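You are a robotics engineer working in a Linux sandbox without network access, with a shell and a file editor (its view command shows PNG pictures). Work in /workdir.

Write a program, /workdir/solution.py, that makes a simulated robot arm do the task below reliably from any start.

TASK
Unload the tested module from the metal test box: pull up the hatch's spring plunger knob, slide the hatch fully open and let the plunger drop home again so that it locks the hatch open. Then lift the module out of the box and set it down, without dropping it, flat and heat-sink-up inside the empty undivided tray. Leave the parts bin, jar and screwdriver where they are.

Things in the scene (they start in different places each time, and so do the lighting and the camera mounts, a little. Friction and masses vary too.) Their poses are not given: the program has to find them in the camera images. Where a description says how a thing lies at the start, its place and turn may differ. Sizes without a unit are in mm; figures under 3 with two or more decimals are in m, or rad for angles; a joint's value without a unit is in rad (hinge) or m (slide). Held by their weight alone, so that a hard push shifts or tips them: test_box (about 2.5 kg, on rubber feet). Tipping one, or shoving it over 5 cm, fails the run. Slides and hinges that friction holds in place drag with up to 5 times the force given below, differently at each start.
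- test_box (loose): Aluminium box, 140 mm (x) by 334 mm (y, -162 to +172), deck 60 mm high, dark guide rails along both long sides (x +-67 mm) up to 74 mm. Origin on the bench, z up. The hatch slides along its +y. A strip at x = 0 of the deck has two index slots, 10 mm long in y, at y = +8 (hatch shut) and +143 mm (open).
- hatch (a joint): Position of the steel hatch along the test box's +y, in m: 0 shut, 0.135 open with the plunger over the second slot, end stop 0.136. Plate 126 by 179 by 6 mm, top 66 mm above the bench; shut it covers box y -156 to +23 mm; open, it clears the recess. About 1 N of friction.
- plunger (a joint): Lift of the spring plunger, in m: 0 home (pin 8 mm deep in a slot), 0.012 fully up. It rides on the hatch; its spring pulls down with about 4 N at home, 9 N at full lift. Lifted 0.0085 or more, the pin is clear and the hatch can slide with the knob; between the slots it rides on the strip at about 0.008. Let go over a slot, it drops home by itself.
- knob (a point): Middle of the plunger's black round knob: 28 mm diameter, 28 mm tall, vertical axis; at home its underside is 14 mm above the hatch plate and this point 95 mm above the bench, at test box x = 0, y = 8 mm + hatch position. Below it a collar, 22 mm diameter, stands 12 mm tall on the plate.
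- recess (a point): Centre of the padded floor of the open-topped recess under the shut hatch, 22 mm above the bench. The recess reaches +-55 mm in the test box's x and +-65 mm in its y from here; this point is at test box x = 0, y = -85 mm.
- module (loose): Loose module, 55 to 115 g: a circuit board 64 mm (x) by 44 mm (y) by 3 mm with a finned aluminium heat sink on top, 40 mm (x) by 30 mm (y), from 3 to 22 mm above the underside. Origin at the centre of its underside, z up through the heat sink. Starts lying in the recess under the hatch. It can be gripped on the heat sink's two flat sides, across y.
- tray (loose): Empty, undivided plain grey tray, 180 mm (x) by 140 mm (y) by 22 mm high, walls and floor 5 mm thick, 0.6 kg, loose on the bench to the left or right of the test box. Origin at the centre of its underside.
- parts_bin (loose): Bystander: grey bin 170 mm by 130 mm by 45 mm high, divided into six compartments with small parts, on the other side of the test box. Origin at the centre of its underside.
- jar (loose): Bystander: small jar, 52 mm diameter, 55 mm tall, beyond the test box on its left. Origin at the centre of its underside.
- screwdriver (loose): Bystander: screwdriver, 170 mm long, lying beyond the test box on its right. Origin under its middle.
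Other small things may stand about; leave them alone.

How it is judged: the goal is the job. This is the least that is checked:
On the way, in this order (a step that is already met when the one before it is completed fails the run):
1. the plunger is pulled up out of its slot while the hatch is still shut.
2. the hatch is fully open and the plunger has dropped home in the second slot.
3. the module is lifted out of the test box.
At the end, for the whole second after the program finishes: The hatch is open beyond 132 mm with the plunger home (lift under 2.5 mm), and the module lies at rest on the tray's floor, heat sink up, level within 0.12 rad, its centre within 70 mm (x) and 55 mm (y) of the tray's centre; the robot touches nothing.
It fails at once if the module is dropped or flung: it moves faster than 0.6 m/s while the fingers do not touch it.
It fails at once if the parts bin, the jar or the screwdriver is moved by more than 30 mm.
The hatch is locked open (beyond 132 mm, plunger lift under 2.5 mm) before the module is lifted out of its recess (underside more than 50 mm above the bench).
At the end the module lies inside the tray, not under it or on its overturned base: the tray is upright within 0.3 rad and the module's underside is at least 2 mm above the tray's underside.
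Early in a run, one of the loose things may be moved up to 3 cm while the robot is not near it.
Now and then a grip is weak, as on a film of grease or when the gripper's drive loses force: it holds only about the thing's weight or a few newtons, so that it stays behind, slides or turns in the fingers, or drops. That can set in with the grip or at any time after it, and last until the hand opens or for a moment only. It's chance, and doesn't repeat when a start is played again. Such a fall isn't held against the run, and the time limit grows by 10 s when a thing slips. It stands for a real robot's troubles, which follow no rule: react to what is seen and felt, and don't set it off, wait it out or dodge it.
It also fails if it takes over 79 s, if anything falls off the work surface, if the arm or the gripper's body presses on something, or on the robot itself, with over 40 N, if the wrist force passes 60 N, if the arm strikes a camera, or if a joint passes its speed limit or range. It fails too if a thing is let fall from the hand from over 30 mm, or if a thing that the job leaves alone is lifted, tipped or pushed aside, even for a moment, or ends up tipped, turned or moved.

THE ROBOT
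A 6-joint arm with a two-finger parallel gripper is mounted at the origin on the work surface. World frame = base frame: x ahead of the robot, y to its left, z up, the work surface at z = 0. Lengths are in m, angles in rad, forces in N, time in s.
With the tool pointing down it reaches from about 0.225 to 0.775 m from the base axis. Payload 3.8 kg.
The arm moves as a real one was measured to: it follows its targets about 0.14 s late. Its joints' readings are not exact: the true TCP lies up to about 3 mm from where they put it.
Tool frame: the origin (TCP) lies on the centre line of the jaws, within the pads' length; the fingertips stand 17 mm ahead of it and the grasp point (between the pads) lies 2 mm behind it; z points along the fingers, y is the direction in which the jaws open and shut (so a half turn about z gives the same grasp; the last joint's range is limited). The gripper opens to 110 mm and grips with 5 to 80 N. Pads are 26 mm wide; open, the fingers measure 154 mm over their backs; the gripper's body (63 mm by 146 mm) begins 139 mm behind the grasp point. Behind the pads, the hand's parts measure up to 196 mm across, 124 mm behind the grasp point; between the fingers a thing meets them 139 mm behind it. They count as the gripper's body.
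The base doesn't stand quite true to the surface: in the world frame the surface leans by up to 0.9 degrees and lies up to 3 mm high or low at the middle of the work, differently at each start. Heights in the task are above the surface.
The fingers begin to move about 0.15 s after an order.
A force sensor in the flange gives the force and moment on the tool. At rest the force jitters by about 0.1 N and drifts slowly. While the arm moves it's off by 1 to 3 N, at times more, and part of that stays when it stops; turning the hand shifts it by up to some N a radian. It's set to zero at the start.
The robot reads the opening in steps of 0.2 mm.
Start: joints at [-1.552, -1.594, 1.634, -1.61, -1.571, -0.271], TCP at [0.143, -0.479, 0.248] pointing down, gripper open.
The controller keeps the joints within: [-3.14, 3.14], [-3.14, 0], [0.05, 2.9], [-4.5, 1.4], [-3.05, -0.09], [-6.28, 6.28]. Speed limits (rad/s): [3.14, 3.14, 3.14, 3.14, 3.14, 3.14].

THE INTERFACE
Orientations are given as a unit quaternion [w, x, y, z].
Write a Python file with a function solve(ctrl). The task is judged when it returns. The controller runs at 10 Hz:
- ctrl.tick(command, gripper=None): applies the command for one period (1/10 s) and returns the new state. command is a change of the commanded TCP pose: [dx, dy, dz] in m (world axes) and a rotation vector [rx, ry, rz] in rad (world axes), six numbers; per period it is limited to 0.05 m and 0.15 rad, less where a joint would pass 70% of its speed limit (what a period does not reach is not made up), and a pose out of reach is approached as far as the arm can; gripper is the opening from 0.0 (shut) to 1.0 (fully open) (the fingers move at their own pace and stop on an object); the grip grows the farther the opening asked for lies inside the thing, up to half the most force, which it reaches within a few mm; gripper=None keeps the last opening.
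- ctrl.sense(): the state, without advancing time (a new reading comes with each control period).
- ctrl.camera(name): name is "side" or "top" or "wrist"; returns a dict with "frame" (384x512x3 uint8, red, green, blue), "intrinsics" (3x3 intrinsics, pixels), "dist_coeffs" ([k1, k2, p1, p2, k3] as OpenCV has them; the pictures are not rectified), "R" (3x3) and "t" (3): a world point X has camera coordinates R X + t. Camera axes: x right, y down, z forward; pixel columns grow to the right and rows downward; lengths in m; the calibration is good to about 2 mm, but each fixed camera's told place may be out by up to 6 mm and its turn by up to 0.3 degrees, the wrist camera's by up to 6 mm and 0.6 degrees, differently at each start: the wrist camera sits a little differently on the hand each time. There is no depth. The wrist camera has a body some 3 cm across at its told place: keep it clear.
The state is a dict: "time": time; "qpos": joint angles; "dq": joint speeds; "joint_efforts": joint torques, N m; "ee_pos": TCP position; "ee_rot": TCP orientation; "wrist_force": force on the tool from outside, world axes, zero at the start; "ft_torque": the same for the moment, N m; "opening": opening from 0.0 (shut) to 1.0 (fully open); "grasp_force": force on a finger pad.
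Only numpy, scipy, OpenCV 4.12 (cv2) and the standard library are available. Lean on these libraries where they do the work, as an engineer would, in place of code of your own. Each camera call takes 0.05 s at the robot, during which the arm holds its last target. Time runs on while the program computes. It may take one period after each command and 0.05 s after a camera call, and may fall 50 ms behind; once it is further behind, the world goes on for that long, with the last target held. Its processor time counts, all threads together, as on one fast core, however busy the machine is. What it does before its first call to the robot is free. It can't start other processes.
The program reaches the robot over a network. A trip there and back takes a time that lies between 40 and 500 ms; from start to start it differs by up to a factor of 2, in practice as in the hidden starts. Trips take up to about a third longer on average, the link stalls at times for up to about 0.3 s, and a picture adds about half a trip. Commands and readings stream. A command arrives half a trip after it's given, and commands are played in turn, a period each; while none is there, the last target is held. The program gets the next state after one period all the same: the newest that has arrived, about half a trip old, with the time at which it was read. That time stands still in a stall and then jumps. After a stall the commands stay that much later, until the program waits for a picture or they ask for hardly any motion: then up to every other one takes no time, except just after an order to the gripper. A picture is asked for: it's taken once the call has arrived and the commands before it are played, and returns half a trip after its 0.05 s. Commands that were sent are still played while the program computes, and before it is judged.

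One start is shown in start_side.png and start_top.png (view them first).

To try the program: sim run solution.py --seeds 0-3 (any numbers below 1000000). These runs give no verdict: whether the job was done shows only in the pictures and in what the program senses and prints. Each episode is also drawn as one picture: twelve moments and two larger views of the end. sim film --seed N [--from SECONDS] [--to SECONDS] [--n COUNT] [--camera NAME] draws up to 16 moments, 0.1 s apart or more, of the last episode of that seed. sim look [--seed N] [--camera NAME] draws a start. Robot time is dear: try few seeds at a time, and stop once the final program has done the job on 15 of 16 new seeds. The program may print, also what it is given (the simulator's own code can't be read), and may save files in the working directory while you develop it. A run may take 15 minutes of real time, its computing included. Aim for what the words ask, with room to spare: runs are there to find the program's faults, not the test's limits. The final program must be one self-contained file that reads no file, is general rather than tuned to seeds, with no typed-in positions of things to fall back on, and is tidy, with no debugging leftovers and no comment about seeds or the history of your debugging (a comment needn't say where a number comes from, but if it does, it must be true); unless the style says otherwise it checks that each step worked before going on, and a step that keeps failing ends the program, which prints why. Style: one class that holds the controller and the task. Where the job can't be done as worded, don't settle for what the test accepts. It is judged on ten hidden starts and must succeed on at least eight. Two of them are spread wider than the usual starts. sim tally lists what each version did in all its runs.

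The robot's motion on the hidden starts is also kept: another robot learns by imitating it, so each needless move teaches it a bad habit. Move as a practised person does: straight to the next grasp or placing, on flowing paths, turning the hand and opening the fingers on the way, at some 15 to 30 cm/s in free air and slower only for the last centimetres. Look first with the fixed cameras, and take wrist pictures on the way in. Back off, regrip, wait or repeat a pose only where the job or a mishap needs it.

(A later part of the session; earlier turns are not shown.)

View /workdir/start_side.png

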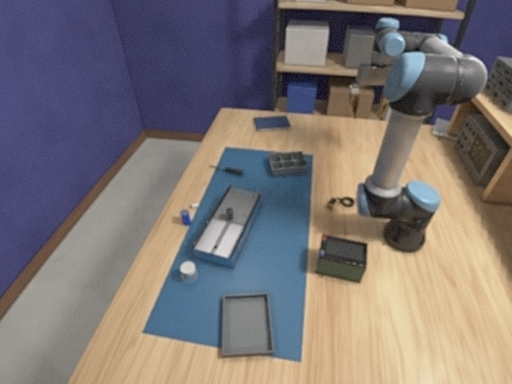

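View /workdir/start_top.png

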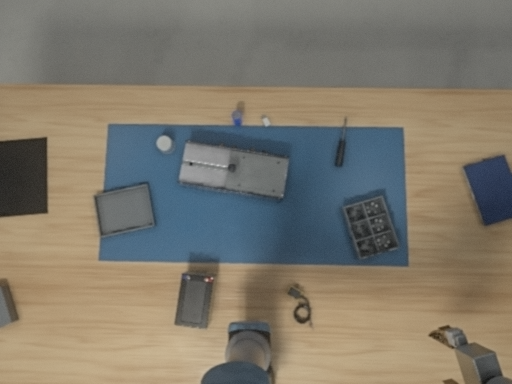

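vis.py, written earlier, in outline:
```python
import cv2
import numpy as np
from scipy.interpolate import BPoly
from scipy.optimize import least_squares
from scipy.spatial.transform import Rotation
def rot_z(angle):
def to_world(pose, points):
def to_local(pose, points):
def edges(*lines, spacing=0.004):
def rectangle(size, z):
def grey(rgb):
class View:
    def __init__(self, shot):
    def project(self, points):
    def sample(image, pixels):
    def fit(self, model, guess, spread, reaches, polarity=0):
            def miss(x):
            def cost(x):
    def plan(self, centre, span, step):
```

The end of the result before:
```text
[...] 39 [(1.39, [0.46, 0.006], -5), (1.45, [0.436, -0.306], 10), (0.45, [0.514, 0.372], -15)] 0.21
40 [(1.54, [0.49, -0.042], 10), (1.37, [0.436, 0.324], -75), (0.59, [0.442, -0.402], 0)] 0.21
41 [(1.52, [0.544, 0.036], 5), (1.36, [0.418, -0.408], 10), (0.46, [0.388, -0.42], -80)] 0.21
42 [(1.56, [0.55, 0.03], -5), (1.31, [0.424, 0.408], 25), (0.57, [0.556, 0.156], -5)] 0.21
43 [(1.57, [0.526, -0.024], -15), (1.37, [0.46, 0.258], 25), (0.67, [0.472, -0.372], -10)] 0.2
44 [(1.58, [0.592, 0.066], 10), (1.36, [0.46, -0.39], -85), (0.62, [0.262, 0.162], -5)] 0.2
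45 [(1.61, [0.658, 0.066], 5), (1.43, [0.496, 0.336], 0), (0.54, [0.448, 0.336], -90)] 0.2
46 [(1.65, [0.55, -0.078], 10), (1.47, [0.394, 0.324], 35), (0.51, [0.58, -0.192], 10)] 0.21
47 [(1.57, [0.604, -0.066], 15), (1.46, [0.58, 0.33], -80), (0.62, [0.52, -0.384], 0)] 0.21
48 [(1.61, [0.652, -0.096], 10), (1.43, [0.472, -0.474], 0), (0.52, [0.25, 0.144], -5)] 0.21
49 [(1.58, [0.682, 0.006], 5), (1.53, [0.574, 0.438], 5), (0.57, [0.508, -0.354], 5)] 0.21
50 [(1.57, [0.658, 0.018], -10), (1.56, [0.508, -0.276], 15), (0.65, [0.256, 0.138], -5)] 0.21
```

```bash
cd /workdir; cat vis.py > probe.py; cat >> probe.py <<'E'
import pickle,os,time
def finger_edges(half):
    return edges(*[np.array(l)*[1,k,1] for k in (-1,1) for l in (
        [[-.010,half-.0002,.0135],[.012,half-.0002,.0135],[.0128,half,-.06]],
        [[-.012,half+.0007,.0135],[-.0127,half+.0187,-.03]])],spacing=.0025)
BOX=edges([[.064,-.15,.074],[.064,.16,.074]],[[.058,.172,.06],[-.058,.172,.06]],[[-.063,.02,.066],[-.063,-.15,.066]],[[-.058,-.162,.06],[.058,-.162,.06]])
KN=edges([[.014*np.cos(a),-.014*np.sin(a),0] for a in np.linspace(0,2*np.pi,37)])
def solve(ctrl):
    np.set_printoptions(precision=2,suppress=True,linewidth=200)
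    D=[]
    def shot(n):
        c=ctrl.camera(n); D.append((n,c,ctrl.sense())); return View(c)
    s=ctrl.sense(); pos=np.array(s['ee_pos']); q=s['ee_rot'];R=Rotation.from_quat([*q[1:],q[0]]).as_matrix()
    cur=np.array([*pos,np.arctan2(-R[0,1],R[1,1])]); log=[]
    def go(t,g,T):
        t=np.array(t);a=cur.copy();n=round(T*10)
        for i in range(1,n+1):
            u=i/n;p=a+(t-a)*(3*u*u-2*u**3);d=p-cur;cur[:]=p
            s=ctrl.tick([*d[:3],0,0,d[3]],g/.11)
            if log: print('%.2f'%s['time'],to_local(b,cur[:3])*1e3,to_local(b,s['ee_pos'])*1e3,(s['wrist_force']-log[0])@rot_z(b[3]),'%.1f %.1f'%(s['opening']*110,s['grasp_force']))
    w=shot('wrist'); mR=w.R@R; mc=R.T@(w.centre-pos)
    def tool(w):
        Rt=w.R.T@mR; return Rt,w.centre-Rt@mc
    def cal(w,g,reach):
        Rt,pt=tool(w);F=finger_edges(ctrl.sense()['opening']*.055)
        p,q=w.fit(lambda p:(F@Rotation.from_rotvec(p[3:]).as_matrix().T+p[:3])@Rt.T+pt,g,[.004]*6,reach);print('cal',p*1e3,q);return p
    p=cal(w,np.zeros(6),(10,6,3,2))
    def fix(w):
        Rt,pt=tool(w);Rp=Rotation.from_rotvec(p[3:]).as_matrix();w.R=mR@Rp@Rt.T;w.centre=pt+Rt@Rp.T@(mc-p[:3])
        h=ctrl.sense()['opening']*.055
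        for k in(-1,1):
            P=np.array([[x,k*(h+y),z] for x in(-.014,.014) for y,z in((-.001,.015),(.003,.015),(-.001,-.11),(.05,-.11))])
            cv2.fillConvexPoly(w.clear,cv2.convexHull(w.project(P@Rt.T+pt).astype(np.int32)),0)
        w.clear[310:]=0
        return w
    v=shot('top')
    b,_=v.search((.14,.334),grey,np.array([.52,0,.06]),(.55,1.3),np.radians(np.arange(-90,90,5)),.006)
    go([b[0],b[1],.15,b[3]],.11,3);go(cur,.11,.2)
    w=shot('wrist');p=cal(w,p,(5,3,2));fix(w)
    b,sc=w.search((.14,.334),grey,b[:3],(.1,.1),b[3]+np.radians(np.arange(-15,16,2)),.003);print(b*1e3,sc)
    b=np.r_[to_world(b,[0,-.005,-.06]),b[3]]
    b,q=w.fit(lambda p:to_world(p,BOX),b,[.01,.01,.01,.05],(8,4,2),1);print('box',b*1e3,q)
    k,q=w.fit(lambda p:to_world(b,KN+[p[0],p[1],.107]),[0,.008],[.01,.01],(6,3,2),1);print('knob',k*1e3,q)
    L=lambda y,z:np.r_[to_world(b,[0,y,z]),b[3]]
    y=k[1];z=.102
    go(L(y,z),.045,1);go(cur,.045,.3);log.append(ctrl.sense()['wrist_force'])
    go(cur,.02,1);go(L(y,z+.013),.02,1.3);go(cur,.02,.4);go(L(y,z+.0105),.02,.4)
    go(L(y+.132,z+.0105),.02,1.6);go(L(y+.138,z+.0105),.02,1);go(cur,.02,.3);go(L(y+.1355,z+.0105),.02,.4);go(L(y+.1355,z),.02,1);go(cur,.02,.3);go(cur,.055,.7);log.clear()
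    shot('wrist');go(L(y+.1355,.14),.055,.5);go(L(-.085,.14),.055,1.4);go(cur,.055,.2);shot('wrist');shot('top')
    pickle.dump((D,b,p),open('d/g%d.pkl'%len(os.listdir('d')),'wb'))
E
sim run probe.py --seeds 0; sim run probe.py --seeds 3;  python3 -c "
import pickle,cv2,numpy as np
R=[]
for i in (4,5):
    D=pickle.load(open(f'd/g{i}.pkl','rb'))[0]
    R.append(np.hstack([D[k][1]['frame'] for k in (3,4)]))
cv2.imwrite('m.png',cv2.resize(np.vstack(R)[...,::-1],None,fx=1.9,fy=1.9,interpolation=cv2.INTER_CUBIC))"
```

View /workdir/m.png

```text
seed 0: ran (17.72 s, 0.19 s of it while the program computed)
  peaks (forces smoothed over 0.04 s; joint_speed as a share of its limit): {'wrist_N': 11.73, 'joint_speed': 0.26}
  printed:
    cal [ 4.19 -1.25 -0.72 -3.36  1.03 -2.36] 0.9568965517241379
    cal [ 4.93 -0.47  0.83 -5.05  0.99 -4.47] 0.8620689655172413
    [ 616.     39.     60.   -244.35] 1.0069876909255981
    box [ 617.86   32.82    5.82 -278.93] 0.8636363636363636
    knob [1.01 8.68] 0.5277777777777778
    5.38 [  0.     8.68 102.  ] [ -0.01   8.67 102.03] [-0.32  0.47 -0.11] 45.0 0.0
    5.47 [  0.     8.68 102.  ] [ -0.     8.67 102.01] [-0.34  0.17 -0.1 ] 45.0 0.0
    5.58 [  0.     8.68 102.  ] [ -0.01   8.67 102.  ] [-0.14  0.3  -0.51] 38.1 0.0
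    5.67 [  0.     8.68 102.  ] [ -0.     8.53 101.99] [-0.16 -0.9   0.08] 24.2 40.0
    5.77 [  0.     8.68 102.  ] [  0.01   8.53 102.  ] [-0.23 -0.87 -0.5 ] 24.2 40.0
    5.87 [  0.     8.68 102.  ] [  0.     8.53 101.99] [-0.3  -0.81 -0.04] 24.2 40.0
    5.97 [  0.     8.68 102.  ] [  0.     8.53 101.99] [-0.28 -1.1  -0.08] 24.2 40.0
    6.08 [  0.     8.68 102.  ] [  0.     8.52 101.99] [-0.3  -1.04 -0.08] 24.2 40.0
    6.16 [  0.     8.68 102.  ] [  0.     8.53 101.99] [-0.21 -0.78 -0.24] 24.2 40.0
    6.27 [  0.     8.68 102.  ] [  0.     8.53 101.99] [-0.13 -1.12 -0.25] 24.2 40.0
    6.38 [  0.     8.68 102.22] [  0.     8.53 101.99] [-0.11 -0.65 -0.57] 24.2 40.0
    6.47 [  0.     8.68 102.83] [ -0.     8.53 102.  ] [-0.33 -0.84 -0.38] 24.2 40.0
    6.58 [  0.     8.68 103.76] [ -0.03   8.52 102.09] [ 0.63 -0.68 -3.32] 24.2 40.0
    6.67 [  0.     8.68 104.93] [ -0.11   8.51 102.34] [ 1.2  -0.27 -4.73] 24.2 40.0
    6.78 [  0.     8.68 106.29] [ -0.11   8.5  103.09] [ 1.26 -0.4  -5.47] 24.2 40.0
    6.88 [  0.     8.68 107.75] [ -0.12   8.5  104.13] [ 1.18 -0.1  -5.95] 24.2 40.0
    6.97 [  0.     8.68 109.25] [ -0.12   8.5  105.26] [ 1.11 -0.32 -6.3 ] 24.2 40.0
    7.07 [  0.     8.68 110.71] [ -0.13   8.48 106.62] [ 1.44 -0.25 -6.97] 24.2 40.0
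    7.17 [  0.     8.68 112.07] [ -0.13   8.47 108.04] [ 1.79  0.33 -6.84] 24.2 40.0
    7.26 [  0.     8.68 113.24] [ -0.14   8.47 109.34] [ 2.13  0.23 -8.32] 24.2 40.0
    7.37 [  0.     8.68 114.17] [ -0.14   8.46 110.81] [ 2.52  0.   -8.81] 24.2 40.0
    7.47 [  0.     8.68 114.78] [ -0.15   8.45 112.1 ] [ 3.22 -0.22 -9.55] 24.2 40.0
    7.58 [  0.     8.68 115.  ] [ -0.15   8.44 113.08] [ 3.33  0.27 -9.65] 24.2 40.0
    7.67 [  0.     8.68 115.  ] [ -0.16   8.44 113.77] [ 3.27  0.28 -9.8 ] 24.2 40.0
    7.78 [  0.     8.68 115.  ] [ -0.15   8.44 114.12] [  3.59   0.58 -10.12] 24.2 40.0
    7.88 [  0.     8.68 115.  ] [ -0.13   8.44 114.24] [  3.88   0.72 -10.42] 24.2 40.0
    7.97 [  0.     8.68 115.  ] [ -0.14   8.44 114.26] [  3.94   0.45 -10.41] 24.2 40.0
    8.07 [  0.     8.68 114.61] [ -0.13   8.44 114.26] [  4.2    0.81 -10.31] 24.2 40.0
    8.18 [  0.     8.68 113.75] [ -0.13   8.44 114.23] [ 3.97  0.69 -9.99] 24.2 40.0
    8.27 [  0.     8.68 112.89] [ -0.13   8.44 113.99] [ 3.56  0.6  -9.78] 24.2 40.0
    8.36 [  0.     8.68 112.5 ] [ -0.13   8.45 113.43] [ 3.61 -0.31 -9.24] 24.2 40.0
    8.47 [  0.    10.16 112.5 ] [ -0.13   8.45 112.55] [ 3.42 -0.03 -8.63] 24.2 40.0
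    8.56 [ -0.    14.35 112.5 ] [ -0.13   8.5  112.11] [ 3.42 -0.33 -8.5 ] 24.2 40.0
    8.68 [ -0.    20.86 112.5 ] [ -0.11   9.52 111.86] [ 2.95 -2.69 -8.92] 24.2 40.0
    8.78 [ -0.   29.3 112.5] [ -0.11  12.78 111.82] [ 3.88 -2.54 -8.86] 24.2 40.0
    8.87 [ -0.    39.29 112.5 ] [ -0.09  17.81 111.81] [ 2.18 -2.85 -9.06] 24.2 40.0
    8.96 [  0.    50.44 112.5 ] [ -0.05  24.59 111.81] [ 2.54 -4.15 -8.52] 24.2 40.0
    9.07 [  0.    62.36 112.5 ] [  0.    34.46 111.82] [ 2.42 -4.17 -8.42] 24.2 40.0
    9.18 [  0.    74.68 112.5 ] [  0.06  45.91 111.84] [ 3.25 -2.94 -8.11] 24.2 40.0
    9.28 [ -0.    86.99 112.5 ] [  0.12  57.43 111.85] [ 3.44 -2.7  -7.53] 24.2 40.0
    9.37 [ -0.    98.91 112.5 ] [  0.16  68.48 111.86] [ 4.19 -2.53 -9.01] 24.2 40.0
    9.45 [ -0.   110.06 112.5 ] [  0.21  78.65 111.87] [ 3.99 -2.86 -8.09] 24.2 40.0
    9.57 [ -0.   120.05 112.5 ] [  0.26  92.69 111.87] [ 4.5  -3.01 -8.18] 24.2 40.0
    9.66 [ -0.   128.49 112.5 ] [  0.3  103.19 111.88] [ 5.4  -3.75 -7.98] 24.2 40.0
    9.78 [ -0.  135.  112.5] [  0.35 115.35 111.89] [ 5.17 -2.79 -8.32] 24.2 40.0
    9.88 [ -0.   139.19 112.5 ] [  0.38 124.28 111.9 ] [ 5.28 -2.31 -8.07] 24.2 40.0
    9.97 [ -0.   140.68 112.5 ] [  0.4  131.43 111.91] [ 4.99 -2.73 -8.16] 24.2 40.0
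    10.07 [ -0.   140.84 112.5 ] [  0.41 136.09 111.91] [ 6.   -1.56 -8.5 ] 24.2 40.0
    10.18 [  0.  141.3 112.5] [  0.42 138.98 111.91] [ 6.62 -1.41 -8.17] 24.2 40.0
    10.27 [ -0.   141.97 112.5 ] [  0.45 139.88 111.93] [ 6.51 -2.03 -8.56] 24.2 40.0
    10.37 [  0.   142.79 112.5 ] [  0.46 140.4  111.94] [ 6.31 -2.45 -8.02] 24.2 40.0
    10.47 [ -0.   143.68 112.5 ] [  0.46 141.   111.93] [ 6.74 -1.65 -8.1 ] 24.2 40.0
    10.57 [ -0.   144.56 112.5 ] [  0.46 141.75 111.94] [ 6.3  -2.39 -8.23] 24.2 40.0
    10.67 [ -0.   145.38 112.5 ] [  0.47 142.59 111.94] [ 6.91 -2.13 -7.79] 24.2 40.0
    10.78 [ -0.   146.05 112.5 ] [  0.47 143.54 111.93] [ 6.22 -2.16 -7.78] 24.2 40.0
    10.87 [  0.   146.51 112.5 ] [  0.48 144.29 111.95] [ 6.21 -2.12 -7.72] 24.2 40.0
    10.97 [  0.   146.68 112.5 ] [  0.48 144.68 111.86] [ 5.51 -5.72 -7.88] 24.2 40.0
    11.07 [  0.   146.68 112.5 ] [  0.32 144.97 111.74] [ 4.26 -6.54 -8.22] 24.2 40.0
    11.17 [  0.   146.68 112.5 ] [  0.26 145.13 111.66] [ 3.26 -7.59 -8.2 ] 24.2 40.0
    11.27 [  0.   146.68 112.5 ] [  0.23 145.19 111.64] [ 3.33 -7.67 -8.3 ] 24.2 40.0
    11.37 [  0.   146.28 112.5 ] [  0.23 145.2  111.64] [ 3.05 -7.84 -8.2 ] 24.2 40.0
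    11.47 [ -0.   145.43 112.5 ] [  0.25 145.15 111.65] [ 3.41 -7.54 -8.6 ] 24.2 40.0
    11.57 [  0.   144.57 112.5 ] [  0.26 145.01 111.67] [ 3.64 -6.08 -8.33] 24.2 40.0
    11.68 [  0.   144.18 112.5 ] [  0.24 144.75 111.76] [ 4.06 -3.15 -8.26] 24.2 40.0
    11.77 [  0.   144.18 112.21] [  0.22 144.53 111.86] [ 4.67  0.31 -8.37] 24.2 40.0
    11.87 [  0.   144.18 111.41] [  0.21 144.37 111.94] [ 4.82  2.29 -8.26] 24.2 40.0
    11.97 [  0.   144.18 110.23] [  0.2  144.33 111.76] [ 5.15  3.35 -8.41] 24.2 40.0
    12.07 [  0.   144.18 108.8 ] [  0.2  144.32 111.2 ] [ 5.66  2.88 -8.19] 24.2 40.0
    12.18 [  0.   144.18 107.25] [  0.2  144.32 110.14] [ 5.17  2.98 -7.9 ] 24.2 40.0
    12.28 [  0.   144.18 105.7 ] [  0.21 144.33 108.87] [ 4.35  3.43 -7.16] 24.2 40.0
    12.38 [  0.   144.18 104.27] [  0.22 144.34 107.43] [ 3.99  3.62 -6.31] 24.2 40.0
    12.46 [  0.   144.18 103.09] [  0.22 144.35 106.21] [ 3.8   3.47 -5.94] 24.2 40.0
    12.57 [  0.   144.18 102.29] [  0.23 144.36 104.68] [ 4.37  3.96 -5.4 ] 24.2 40.0
    12.68 [  0.   144.18 102.  ] [  0.23 144.37 103.37] [ 4.21  3.36 -5.  ] 24.2 40.0
    12.78 [  0.   144.18 102.  ] [  0.36 144.41 102.94] [1.29 2.41 3.4 ] 24.2 40.0
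    12.87 [  0.   144.18 102.  ] [  0.4  144.43 102.86] [0.47 1.77 5.99] 24.2 40.0
    12.97 [  0.   144.18 102.  ] [  0.42 144.44 102.85] [0.3  1.5  6.66] 24.2 40.0
    13.07 [  0.   144.18 102.  ] [  0.42 144.44 102.84] [0.36 1.69 6.21] 24.2 40.0
    13.18 [  0.   144.18 102.  ] [  0.42 144.43 102.84] [0.21 1.68 6.44] 24.2 40.0
    13.28 [  0.   144.18 102.  ] [  0.31 144.34 102.68] [ 0.16  0.74 -0.87] 31.1 0.0
    13.38 [  0.   144.18 102.  ] [ -0.01 144.17 102.05] [-0.01  0.65 -0.33] 51.5 0.0
    13.47 [  0.   144.18 102.  ] [ -0.   144.18 102.01] [-0.35  0.81 -0.38] 54.5 0.0
    13.57 [  0.   144.18 102.  ] [ -0.   144.18 102.01] [-0.2   0.44 -0.35] 55.0 0.0
    13.68 [  0.   144.18 102.  ] [  0.   144.18 102.01] [-0.45  0.71 -0.15] 55.0 0.0
seed 0 drawn, picture: /workdir/pics/film_5_0.png
1 run
seed 3: ran (17.82 s, 0.17 s of it while the program computed)
  peaks (forces smoothed over 0.04 s; joint_speed as a share of its limit): {'wrist_N': 11.09, 'joint_speed': 0.23}
  printed:
    cal [ 0.55 -0.1  -2.74 -1.3   1.69 -1.05] 0.9310344827586207
    cal [ 1.55  0.86  0.13 -2.04  1.57 -1.76] 0.9396551724137931
    [586.   -39.    60.    69.81] 1.1534487009048462
    box [584.5  -46.09   0.12  53.52] 0.6601307189542484
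    knob [2.12 9.79] 0.4444444444444444
    5.37 [ -0.     9.79 102.  ] [ -0.01   9.79 102.05] [-0.07  0.18  0.57] 45.0 0.0
    5.47 [ -0.     9.79 102.  ] [ -0.01   9.79 102.01] [-0.21  0.12  0.4 ] 45.0 0.0
    5.57 [ -0.     9.79 102.  ] [ -0.01   9.79 102.  ] [-0.21  0.09  0.36] 42.0 0.0
    5.67 [ -0.     9.79 102.  ] [ -0.01   9.7  102.01] [-0.25 -0.51  0.83] 24.2 40.0
    5.77 [ -0.     9.79 102.  ] [ -0.     9.71 102.01] [-0.35 -0.31  0.69] 24.2 40.0
    5.87 [ -0.     9.79 102.  ] [ -0.01   9.71 102.01] [ 0.02 -0.51  0.45] 24.2 40.0
    5.97 [ -0.     9.79 102.  ] [ -0.01   9.71 102.01] [-0.04 -0.23  0.48] 24.2 40.0
    6.07 [ -0.     9.79 102.  ] [ -0.01   9.71 102.01] [-0.48 -0.46  0.36] 24.2 40.0
    6.16 [ -0.     9.79 102.  ] [ -0.01   9.72 102.01] [ 0.13 -0.69  0.3 ] 24.2 40.0
    6.26 [ -0.     9.79 102.  ] [ -0.     9.71 102.01] [ 0.17 -0.59  0.44] 24.2 40.0
    6.36 [ -0.     9.79 102.22] [ -0.01   9.71 102.01] [-0.07 -0.68  0.41] 24.2 40.0
    6.47 [ -0.     9.79 102.83] [ -0.01   9.71 102.02] [-0.02 -0.37  0.23] 24.2 40.0
    6.57 [ -0.     9.79 103.76] [ -0.04   9.72 102.08] [ 0.72 -0.52 -1.65] 24.2 40.0
    6.67 [ -0.     9.79 104.93] [ -0.11   9.73 102.3 ] [ 1.7  -0.87 -3.48] 24.2 40.0
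    6.77 [ -0.     9.79 106.29] [ -0.12   9.74 103.  ] [ 1.56 -0.77 -4.02] 24.2 40.0
    6.87 [ -0.     9.79 107.75] [ -0.14   9.74 104.  ] [ 0.98 -1.06 -4.76] 24.2 40.0
    6.97 [ -0.     9.79 109.25] [ -0.15   9.73 105.21] [ 0.99 -1.04 -5.15] 24.2 40.0
    7.05 [ -0.     9.79 110.71] [ -0.17   9.73 106.33] [ 1.15 -1.6  -5.2 ] 24.2 40.0
    7.17 [ -0.     9.79 112.07] [ -0.2    9.74 107.97] [ 1.13 -2.14 -6.28] 24.2 40.0
    7.25 [ -0.     9.79 113.24] [ -0.22   9.74 109.16] [ 1.91 -2.08 -6.72] 24.2 40.0
    7.32 [ -0.     9.79 114.17] [ -0.23   9.73 110.09] [ 1.02 -1.87 -7.34] 24.2 40.0
    7.47 [ -0.     9.79 114.78] [ -0.26   9.73 111.97] [ 1.18 -1.81 -8.01] 24.2 40.0
    7.57 [ -0.     9.79 115.  ] [ -0.27   9.73 112.97] [ 1.59 -2.25 -8.64] 24.2 40.0
    7.67 [ -0.     9.79 115.  ] [ -0.29   9.73 113.71] [ 1.6  -2.07 -8.17] 24.2 40.0
    7.76 [ -0.     9.79 115.  ] [ -0.29   9.73 114.1 ] [ 1.62 -2.13 -8.37] 24.2 40.0
    7.87 [ -0.     9.79 115.  ] [ -0.27   9.72 114.27] [ 2.18 -2.33 -9.01] 24.2 40.0
    7.96 [ -0.     9.79 115.  ] [ -0.28   9.73 114.27] [ 2.23 -2.36 -9.26] 24.2 40.0
    8.07 [ -0.     9.79 114.61] [ -0.28   9.73 114.28] [ 2.41 -2.13 -9.18] 24.2 40.0
    8.16 [ -0.     9.79 113.75] [ -0.27   9.73 114.27] [ 2.21 -2.07 -9.21] 24.2 40.0
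    8.27 [ -0.     9.79 112.89] [ -0.26   9.73 114.06] [ 2.15 -2.11 -8.42] 24.2 40.0
    8.36 [ -0.     9.79 112.5 ] [ -0.25   9.73 113.54] [ 1.99 -2.14 -8.15] 24.2 40.0
    8.46 [ -0.    11.27 112.5 ] [ -0.25   9.74 112.77] [ 1.69 -2.15 -7.77] 24.2 40.0
    8.55 [ -0.    15.46 112.5 ] [ -0.24   9.75 112.23] [ 1.79 -2.6  -8.15] 24.2 40.0
    8.67 [ -0.    21.97 112.5 ] [ -0.23  10.69 111.96] [ 1.82 -2.56 -7.47] 24.2 40.0
    8.76 [ -0.    30.41 112.5 ] [ -0.23  13.26 111.91] [ 1.65 -2.27 -7.64] 24.2 40.0
    8.86 [ -0.    40.41 112.5 ] [ -0.21  18.27 111.9 ] [ 1.79 -3.16 -7.96] 24.2 40.0
    8.96 [ -0.    51.56 112.5 ] [ -0.2   25.43 111.9 ] [ 2.55 -3.19 -7.54] 24.2 40.0
    9.05 [ -0.    63.48 112.5 ] [ -0.18  33.56 111.91] [ 1.65 -2.33 -8.3 ] 24.2 40.0
    9.17 [  0.    75.79 112.5 ] [ -0.16  45.6  111.91] [ 1.95 -3.05 -6.91] 24.2 40.0
    9.27 [ -0.   88.1 112.5] [ -0.14  57.01 111.92] [ 1.04 -3.17 -7.58] 24.2 40.0
    9.37 [  0.   100.02 112.5 ] [ -0.12  69.02 111.93] [ 1.19 -3.13 -7.68] 24.2 40.0
    9.47 [ -0.   111.17 112.5 ] [ -0.11  81.24 111.93] [ 1.61 -3.43 -6.73] 24.2 40.0
    9.57 [  0.   121.16 112.5 ] [ -0.1   93.28 111.94] [ 2.69 -3.65 -6.68] 24.2 40.0
    9.67 [ -0.   129.61 112.5 ] [ -0.08 104.76 111.95] [ 2.46 -3.06 -6.86] 24.2 40.0
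    9.77 [  0.   136.12 112.5 ] [ -0.08 115.29 111.96] [ 2.78 -2.33 -6.63] 24.2 40.0
    9.87 [ -0.   140.31 112.5 ] [ -0.08 124.48 111.96] [ 2.35 -2.16 -7.3 ] 24.2 40.0
    9.96 [  0.   141.79 112.5 ] [ -0.08 131.41 111.97] [ 2.5  -2.35 -7.11] 24.2 40.0
    10.06 [ -0.   141.96 112.5 ] [ -0.08 136.97 111.97] [ 2.69 -1.3  -7.55] 24.2 40.0
    10.17 [  0.   142.41 112.5 ] [ -0.09 140.28 111.98] [ 3.24 -2.03 -7.15] 24.2 40.0
    10.27 [ -0.   143.09 112.5 ] [ -0.08 141.4  111.98] [ 2.89 -2.93 -7.34] 24.2 40.0
    10.37 [  0.  143.9 112.5] [ -0.08 141.94 111.98] [ 2.35 -2.53 -7.8 ] 24.2 40.0
    10.47 [  0.   144.79 112.5 ] [ -0.08 142.53 111.98] [ 2.22 -2.43 -7.52] 24.2 40.0
    10.57 [  0.   145.68 112.5 ] [ -0.08 143.26 111.98] [ 2.5  -2.11 -7.46] 24.2 40.0
    10.67 [  0.   146.49 112.5 ] [ -0.08 144.1  111.98] [ 2.78 -2.68 -7.55] 24.2 40.0
    10.76 [  0.   147.17 112.5 ] [ -0.08 144.9  111.98] [ 2.79 -2.37 -7.88] 24.2 40.0
    10.87 [  0.   147.62 112.5 ] [ -0.07 145.61 111.99] [ 2.7  -5.26 -7.67] 24.2 40.0
    10.96 [  0.   147.79 112.5 ] [ -0.06 145.83 112.  ] [ 2.29 -8.01 -7.12] 24.2 40.0
    11.07 [  0.   147.79 112.5 ] [ -0.19 146.31 111.93] [ 1.28 -7.97 -7.49] 24.2 40.0
    11.08 [  0.   147.79 112.5 ] [ -0.21 146.37 111.93] [ 1.54 -7.84 -7.61] 24.2 40.0
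    11.26 [  0.   147.79 112.5 ] [ -0.27 146.68 111.89] [ 0.96 -8.4  -7.29] 24.2 40.0
    11.37 [  0.  147.4 112.5] [ -0.27 146.7  111.89] [ 0.83 -8.12 -7.08] 24.2 40.0
    11.47 [  0.   146.54 112.5 ] [ -0.27 146.7  111.88] [ 0.76 -8.1  -7.43] 24.2 40.0
    11.56 [  0.   145.68 112.5 ] [ -0.26 146.58 111.88] [ 0.91 -7.84 -7.7 ] 24.2 40.0
    11.66 [  0.   145.29 112.5 ] [ -0.27 146.41 111.88] [ 1.   -5.23 -7.2 ] 24.2 40.0
    11.77 [  0.   145.29 112.21] [ -0.28 146.12 111.86] [ 1.07 -1.63 -7.4 ] 24.2 40.0
    11.87 [  0.   145.29 111.41] [ -0.3  145.92 111.85] [ 1.41  1.02 -7.65] 24.2 40.0
    11.97 [  0.   145.29 110.23] [ -0.3  145.69 111.75] [ 1.37  1.16 -7.39] 24.2 40.0
    12.06 [  0.   145.29 108.8 ] [ -0.29 145.62 111.39] [ 1.24  1.28 -6.96] 24.2 40.0
    12.17 [  0.   145.29 107.25] [ -0.28 145.6  110.53] [ 1.61  1.14 -7.05] 24.2 40.0
    12.26 [  0.   145.29 105.7 ] [ -0.26 145.59 109.49] [ 1.64  1.33 -5.88] 24.2 40.0
    12.36 [  0.   145.29 104.27] [ -0.24 145.59 108.14] [ 1.55  1.31 -5.66] 24.2 40.0
    12.47 [  0.   145.29 103.09] [ -0.21 145.59 106.55] [ 0.84  0.98 -5.17] 24.2 40.0
    12.56 [  0.   145.29 102.29] [ -0.19 145.59 105.21] [ 1.17  1.69 -4.56] 24.2 40.0
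    12.67 [  0.   145.29 102.  ] [ -0.17 145.58 103.77] [ 0.85  1.56 -4.26] 24.2 40.0
    12.77 [  0.   145.29 102.  ] [ -0.15 145.58 102.73] [ 0.75  1.3  -3.51] 24.2 40.0
    12.87 [  0.   145.29 102.  ] [ -0.04 145.55 102.38] [-2.56  1.45  4.34] 24.2 40.0
    12.97 [  0.   145.29 102.  ] [  0.01 145.54 102.34] [-3.5   1.61  5.45] 24.2 40.0
    13.07 [  0.   145.29 102.  ] [  0.02 145.55 102.33] [-3.57  2.01  5.69] 24.2 40.0
    13.16 [  0.   145.29 102.  ] [  0.02 145.55 102.33] [-3.62  1.66  5.87] 24.2 40.0
    13.27 [  0.   145.29 102.  ] [  0.01 145.55 102.32] [-3.38  1.73  5.82] 24.2 40.0
    13.37 [  0.   145.29 102.  ] [  0.   145.33 102.09] [-0.85  0.12  0.37] 45.3 0.0
    13.46 [  0.   145.29 102.  ] [ -0.   145.3  102.02] [-0.48  0.04  0.43] 53.5 0.0
    13.57 [  0.   145.29 102.  ] [ -0.   145.29 102.01] [-0.88  0.22  0.57] 54.9 0.0
    13.67 [  0.   145.29 102.  ] [ -0.   145.29 102.  ] [-0.63  0.31  0.46] 55.0 0.0
seed 3 drawn, picture: /workdir/pics/film_6_3.png
1 run
```

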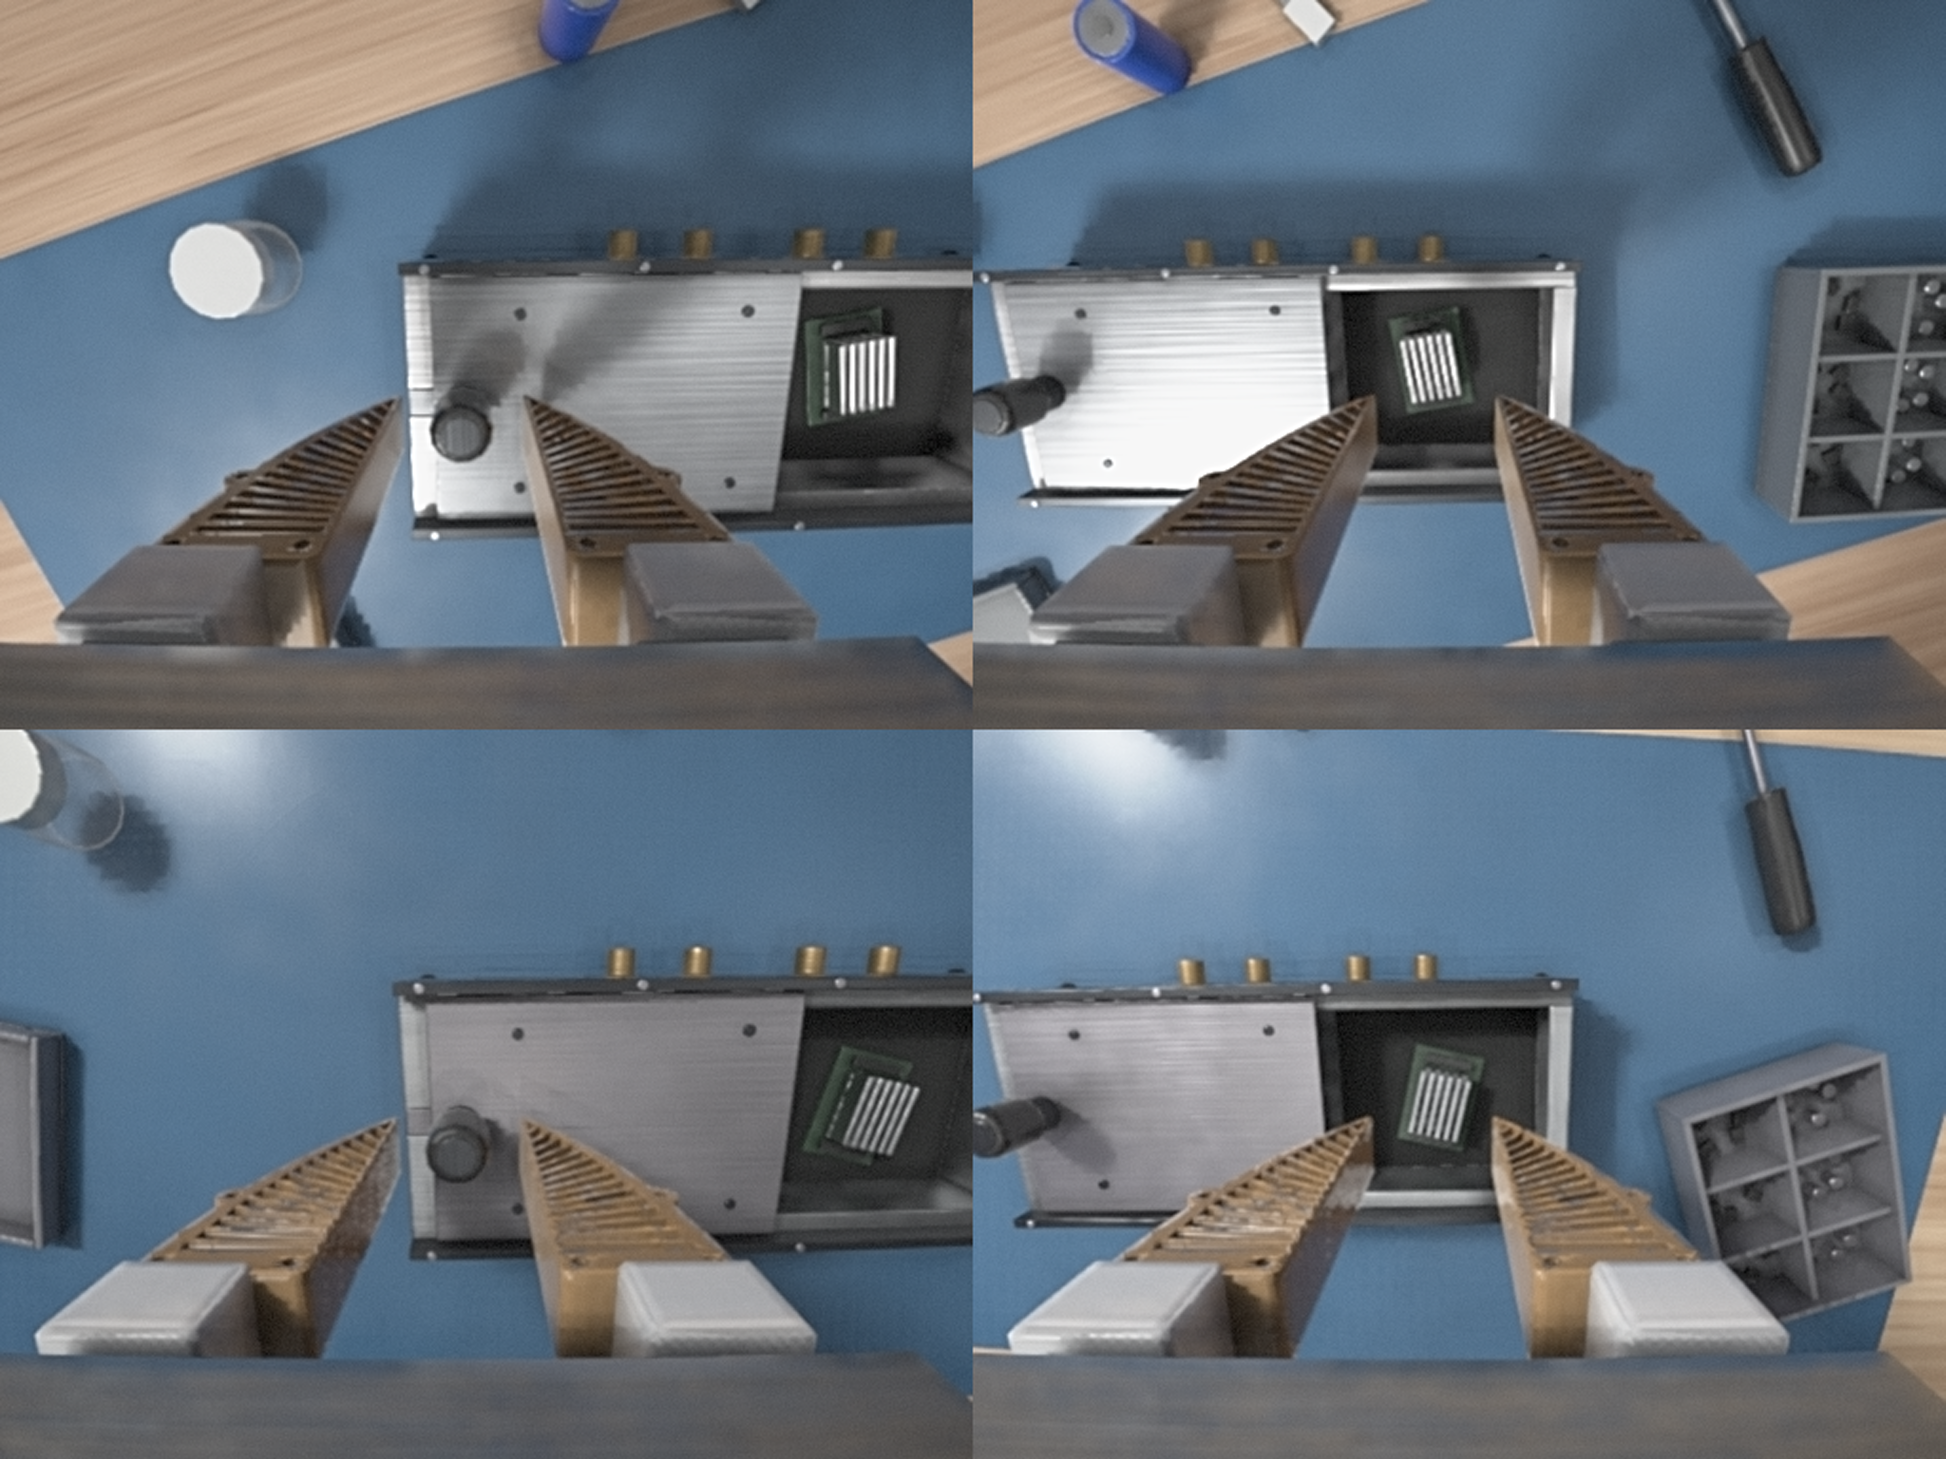

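```bash
cd /workdir; cat > t5.py <<'E'
from vis import *
import pickle
rows=[]
for i in (4,5):
    D,b,p=pickle.load(open(f'd/g{i}.pkl','rb'))
    n,c,s=D[0];w=View(c);q=s['ee_rot'];R=Rotation.from_quat([*q[1:],q[0]]).as_matrix();mR=w.R@R; mc=R.T@(w.centre-s['ee_pos'])
    for k,h in((2,0),(4,.135)):
        w=View(D[k][1]);Rt=w.R.T@mR;pt=w.centre-Rt@mc;Rp=Rotation.from_rotvec(p[3:]).as_matrix();w.R=mR@Rp@Rt.T;w.centre=pt+Rt@Rp.T@(mc-p[:3])
        E=edges([[.064,-.15,.074],[.064,.16,.074]],[[.058,.172,.06],[-.058,.172,.06]],[[-.063,.02+h,.066],[-.063,-.156+h,.066],[.063,-.156+h,.066]],[[-.058,-.162,.06],[.058,-.162,.06]],[[-.07,-.162,.074],[-.07,.172,.074]],np.array(rectangle((.012,.01),.06))+[0,.143,0],[[.014*np.cos(a),.008+h-.014*np.sin(a),.107] for a in np.linspace(0,2*np.pi,19)],spacing=.008)
        im=cv2.resize(w.rgb[120:280,0:420,::-1].astype(np.uint8),None,fx=3.2,fy=3.2,interpolation=cv2.INTER_CUBIC)
        for u in w.project(to_world(b,E.mean(1))): cv2.circle(im,tuple(((u-[0,120]+.5)*3.2-.5).round().astype(int)),1,(0,0,255),-1)
        rows.append(im)
cv2.imwrite('m.png',np.vstack(rows))
E
python3 t5.py
```

View /workdir/m.png

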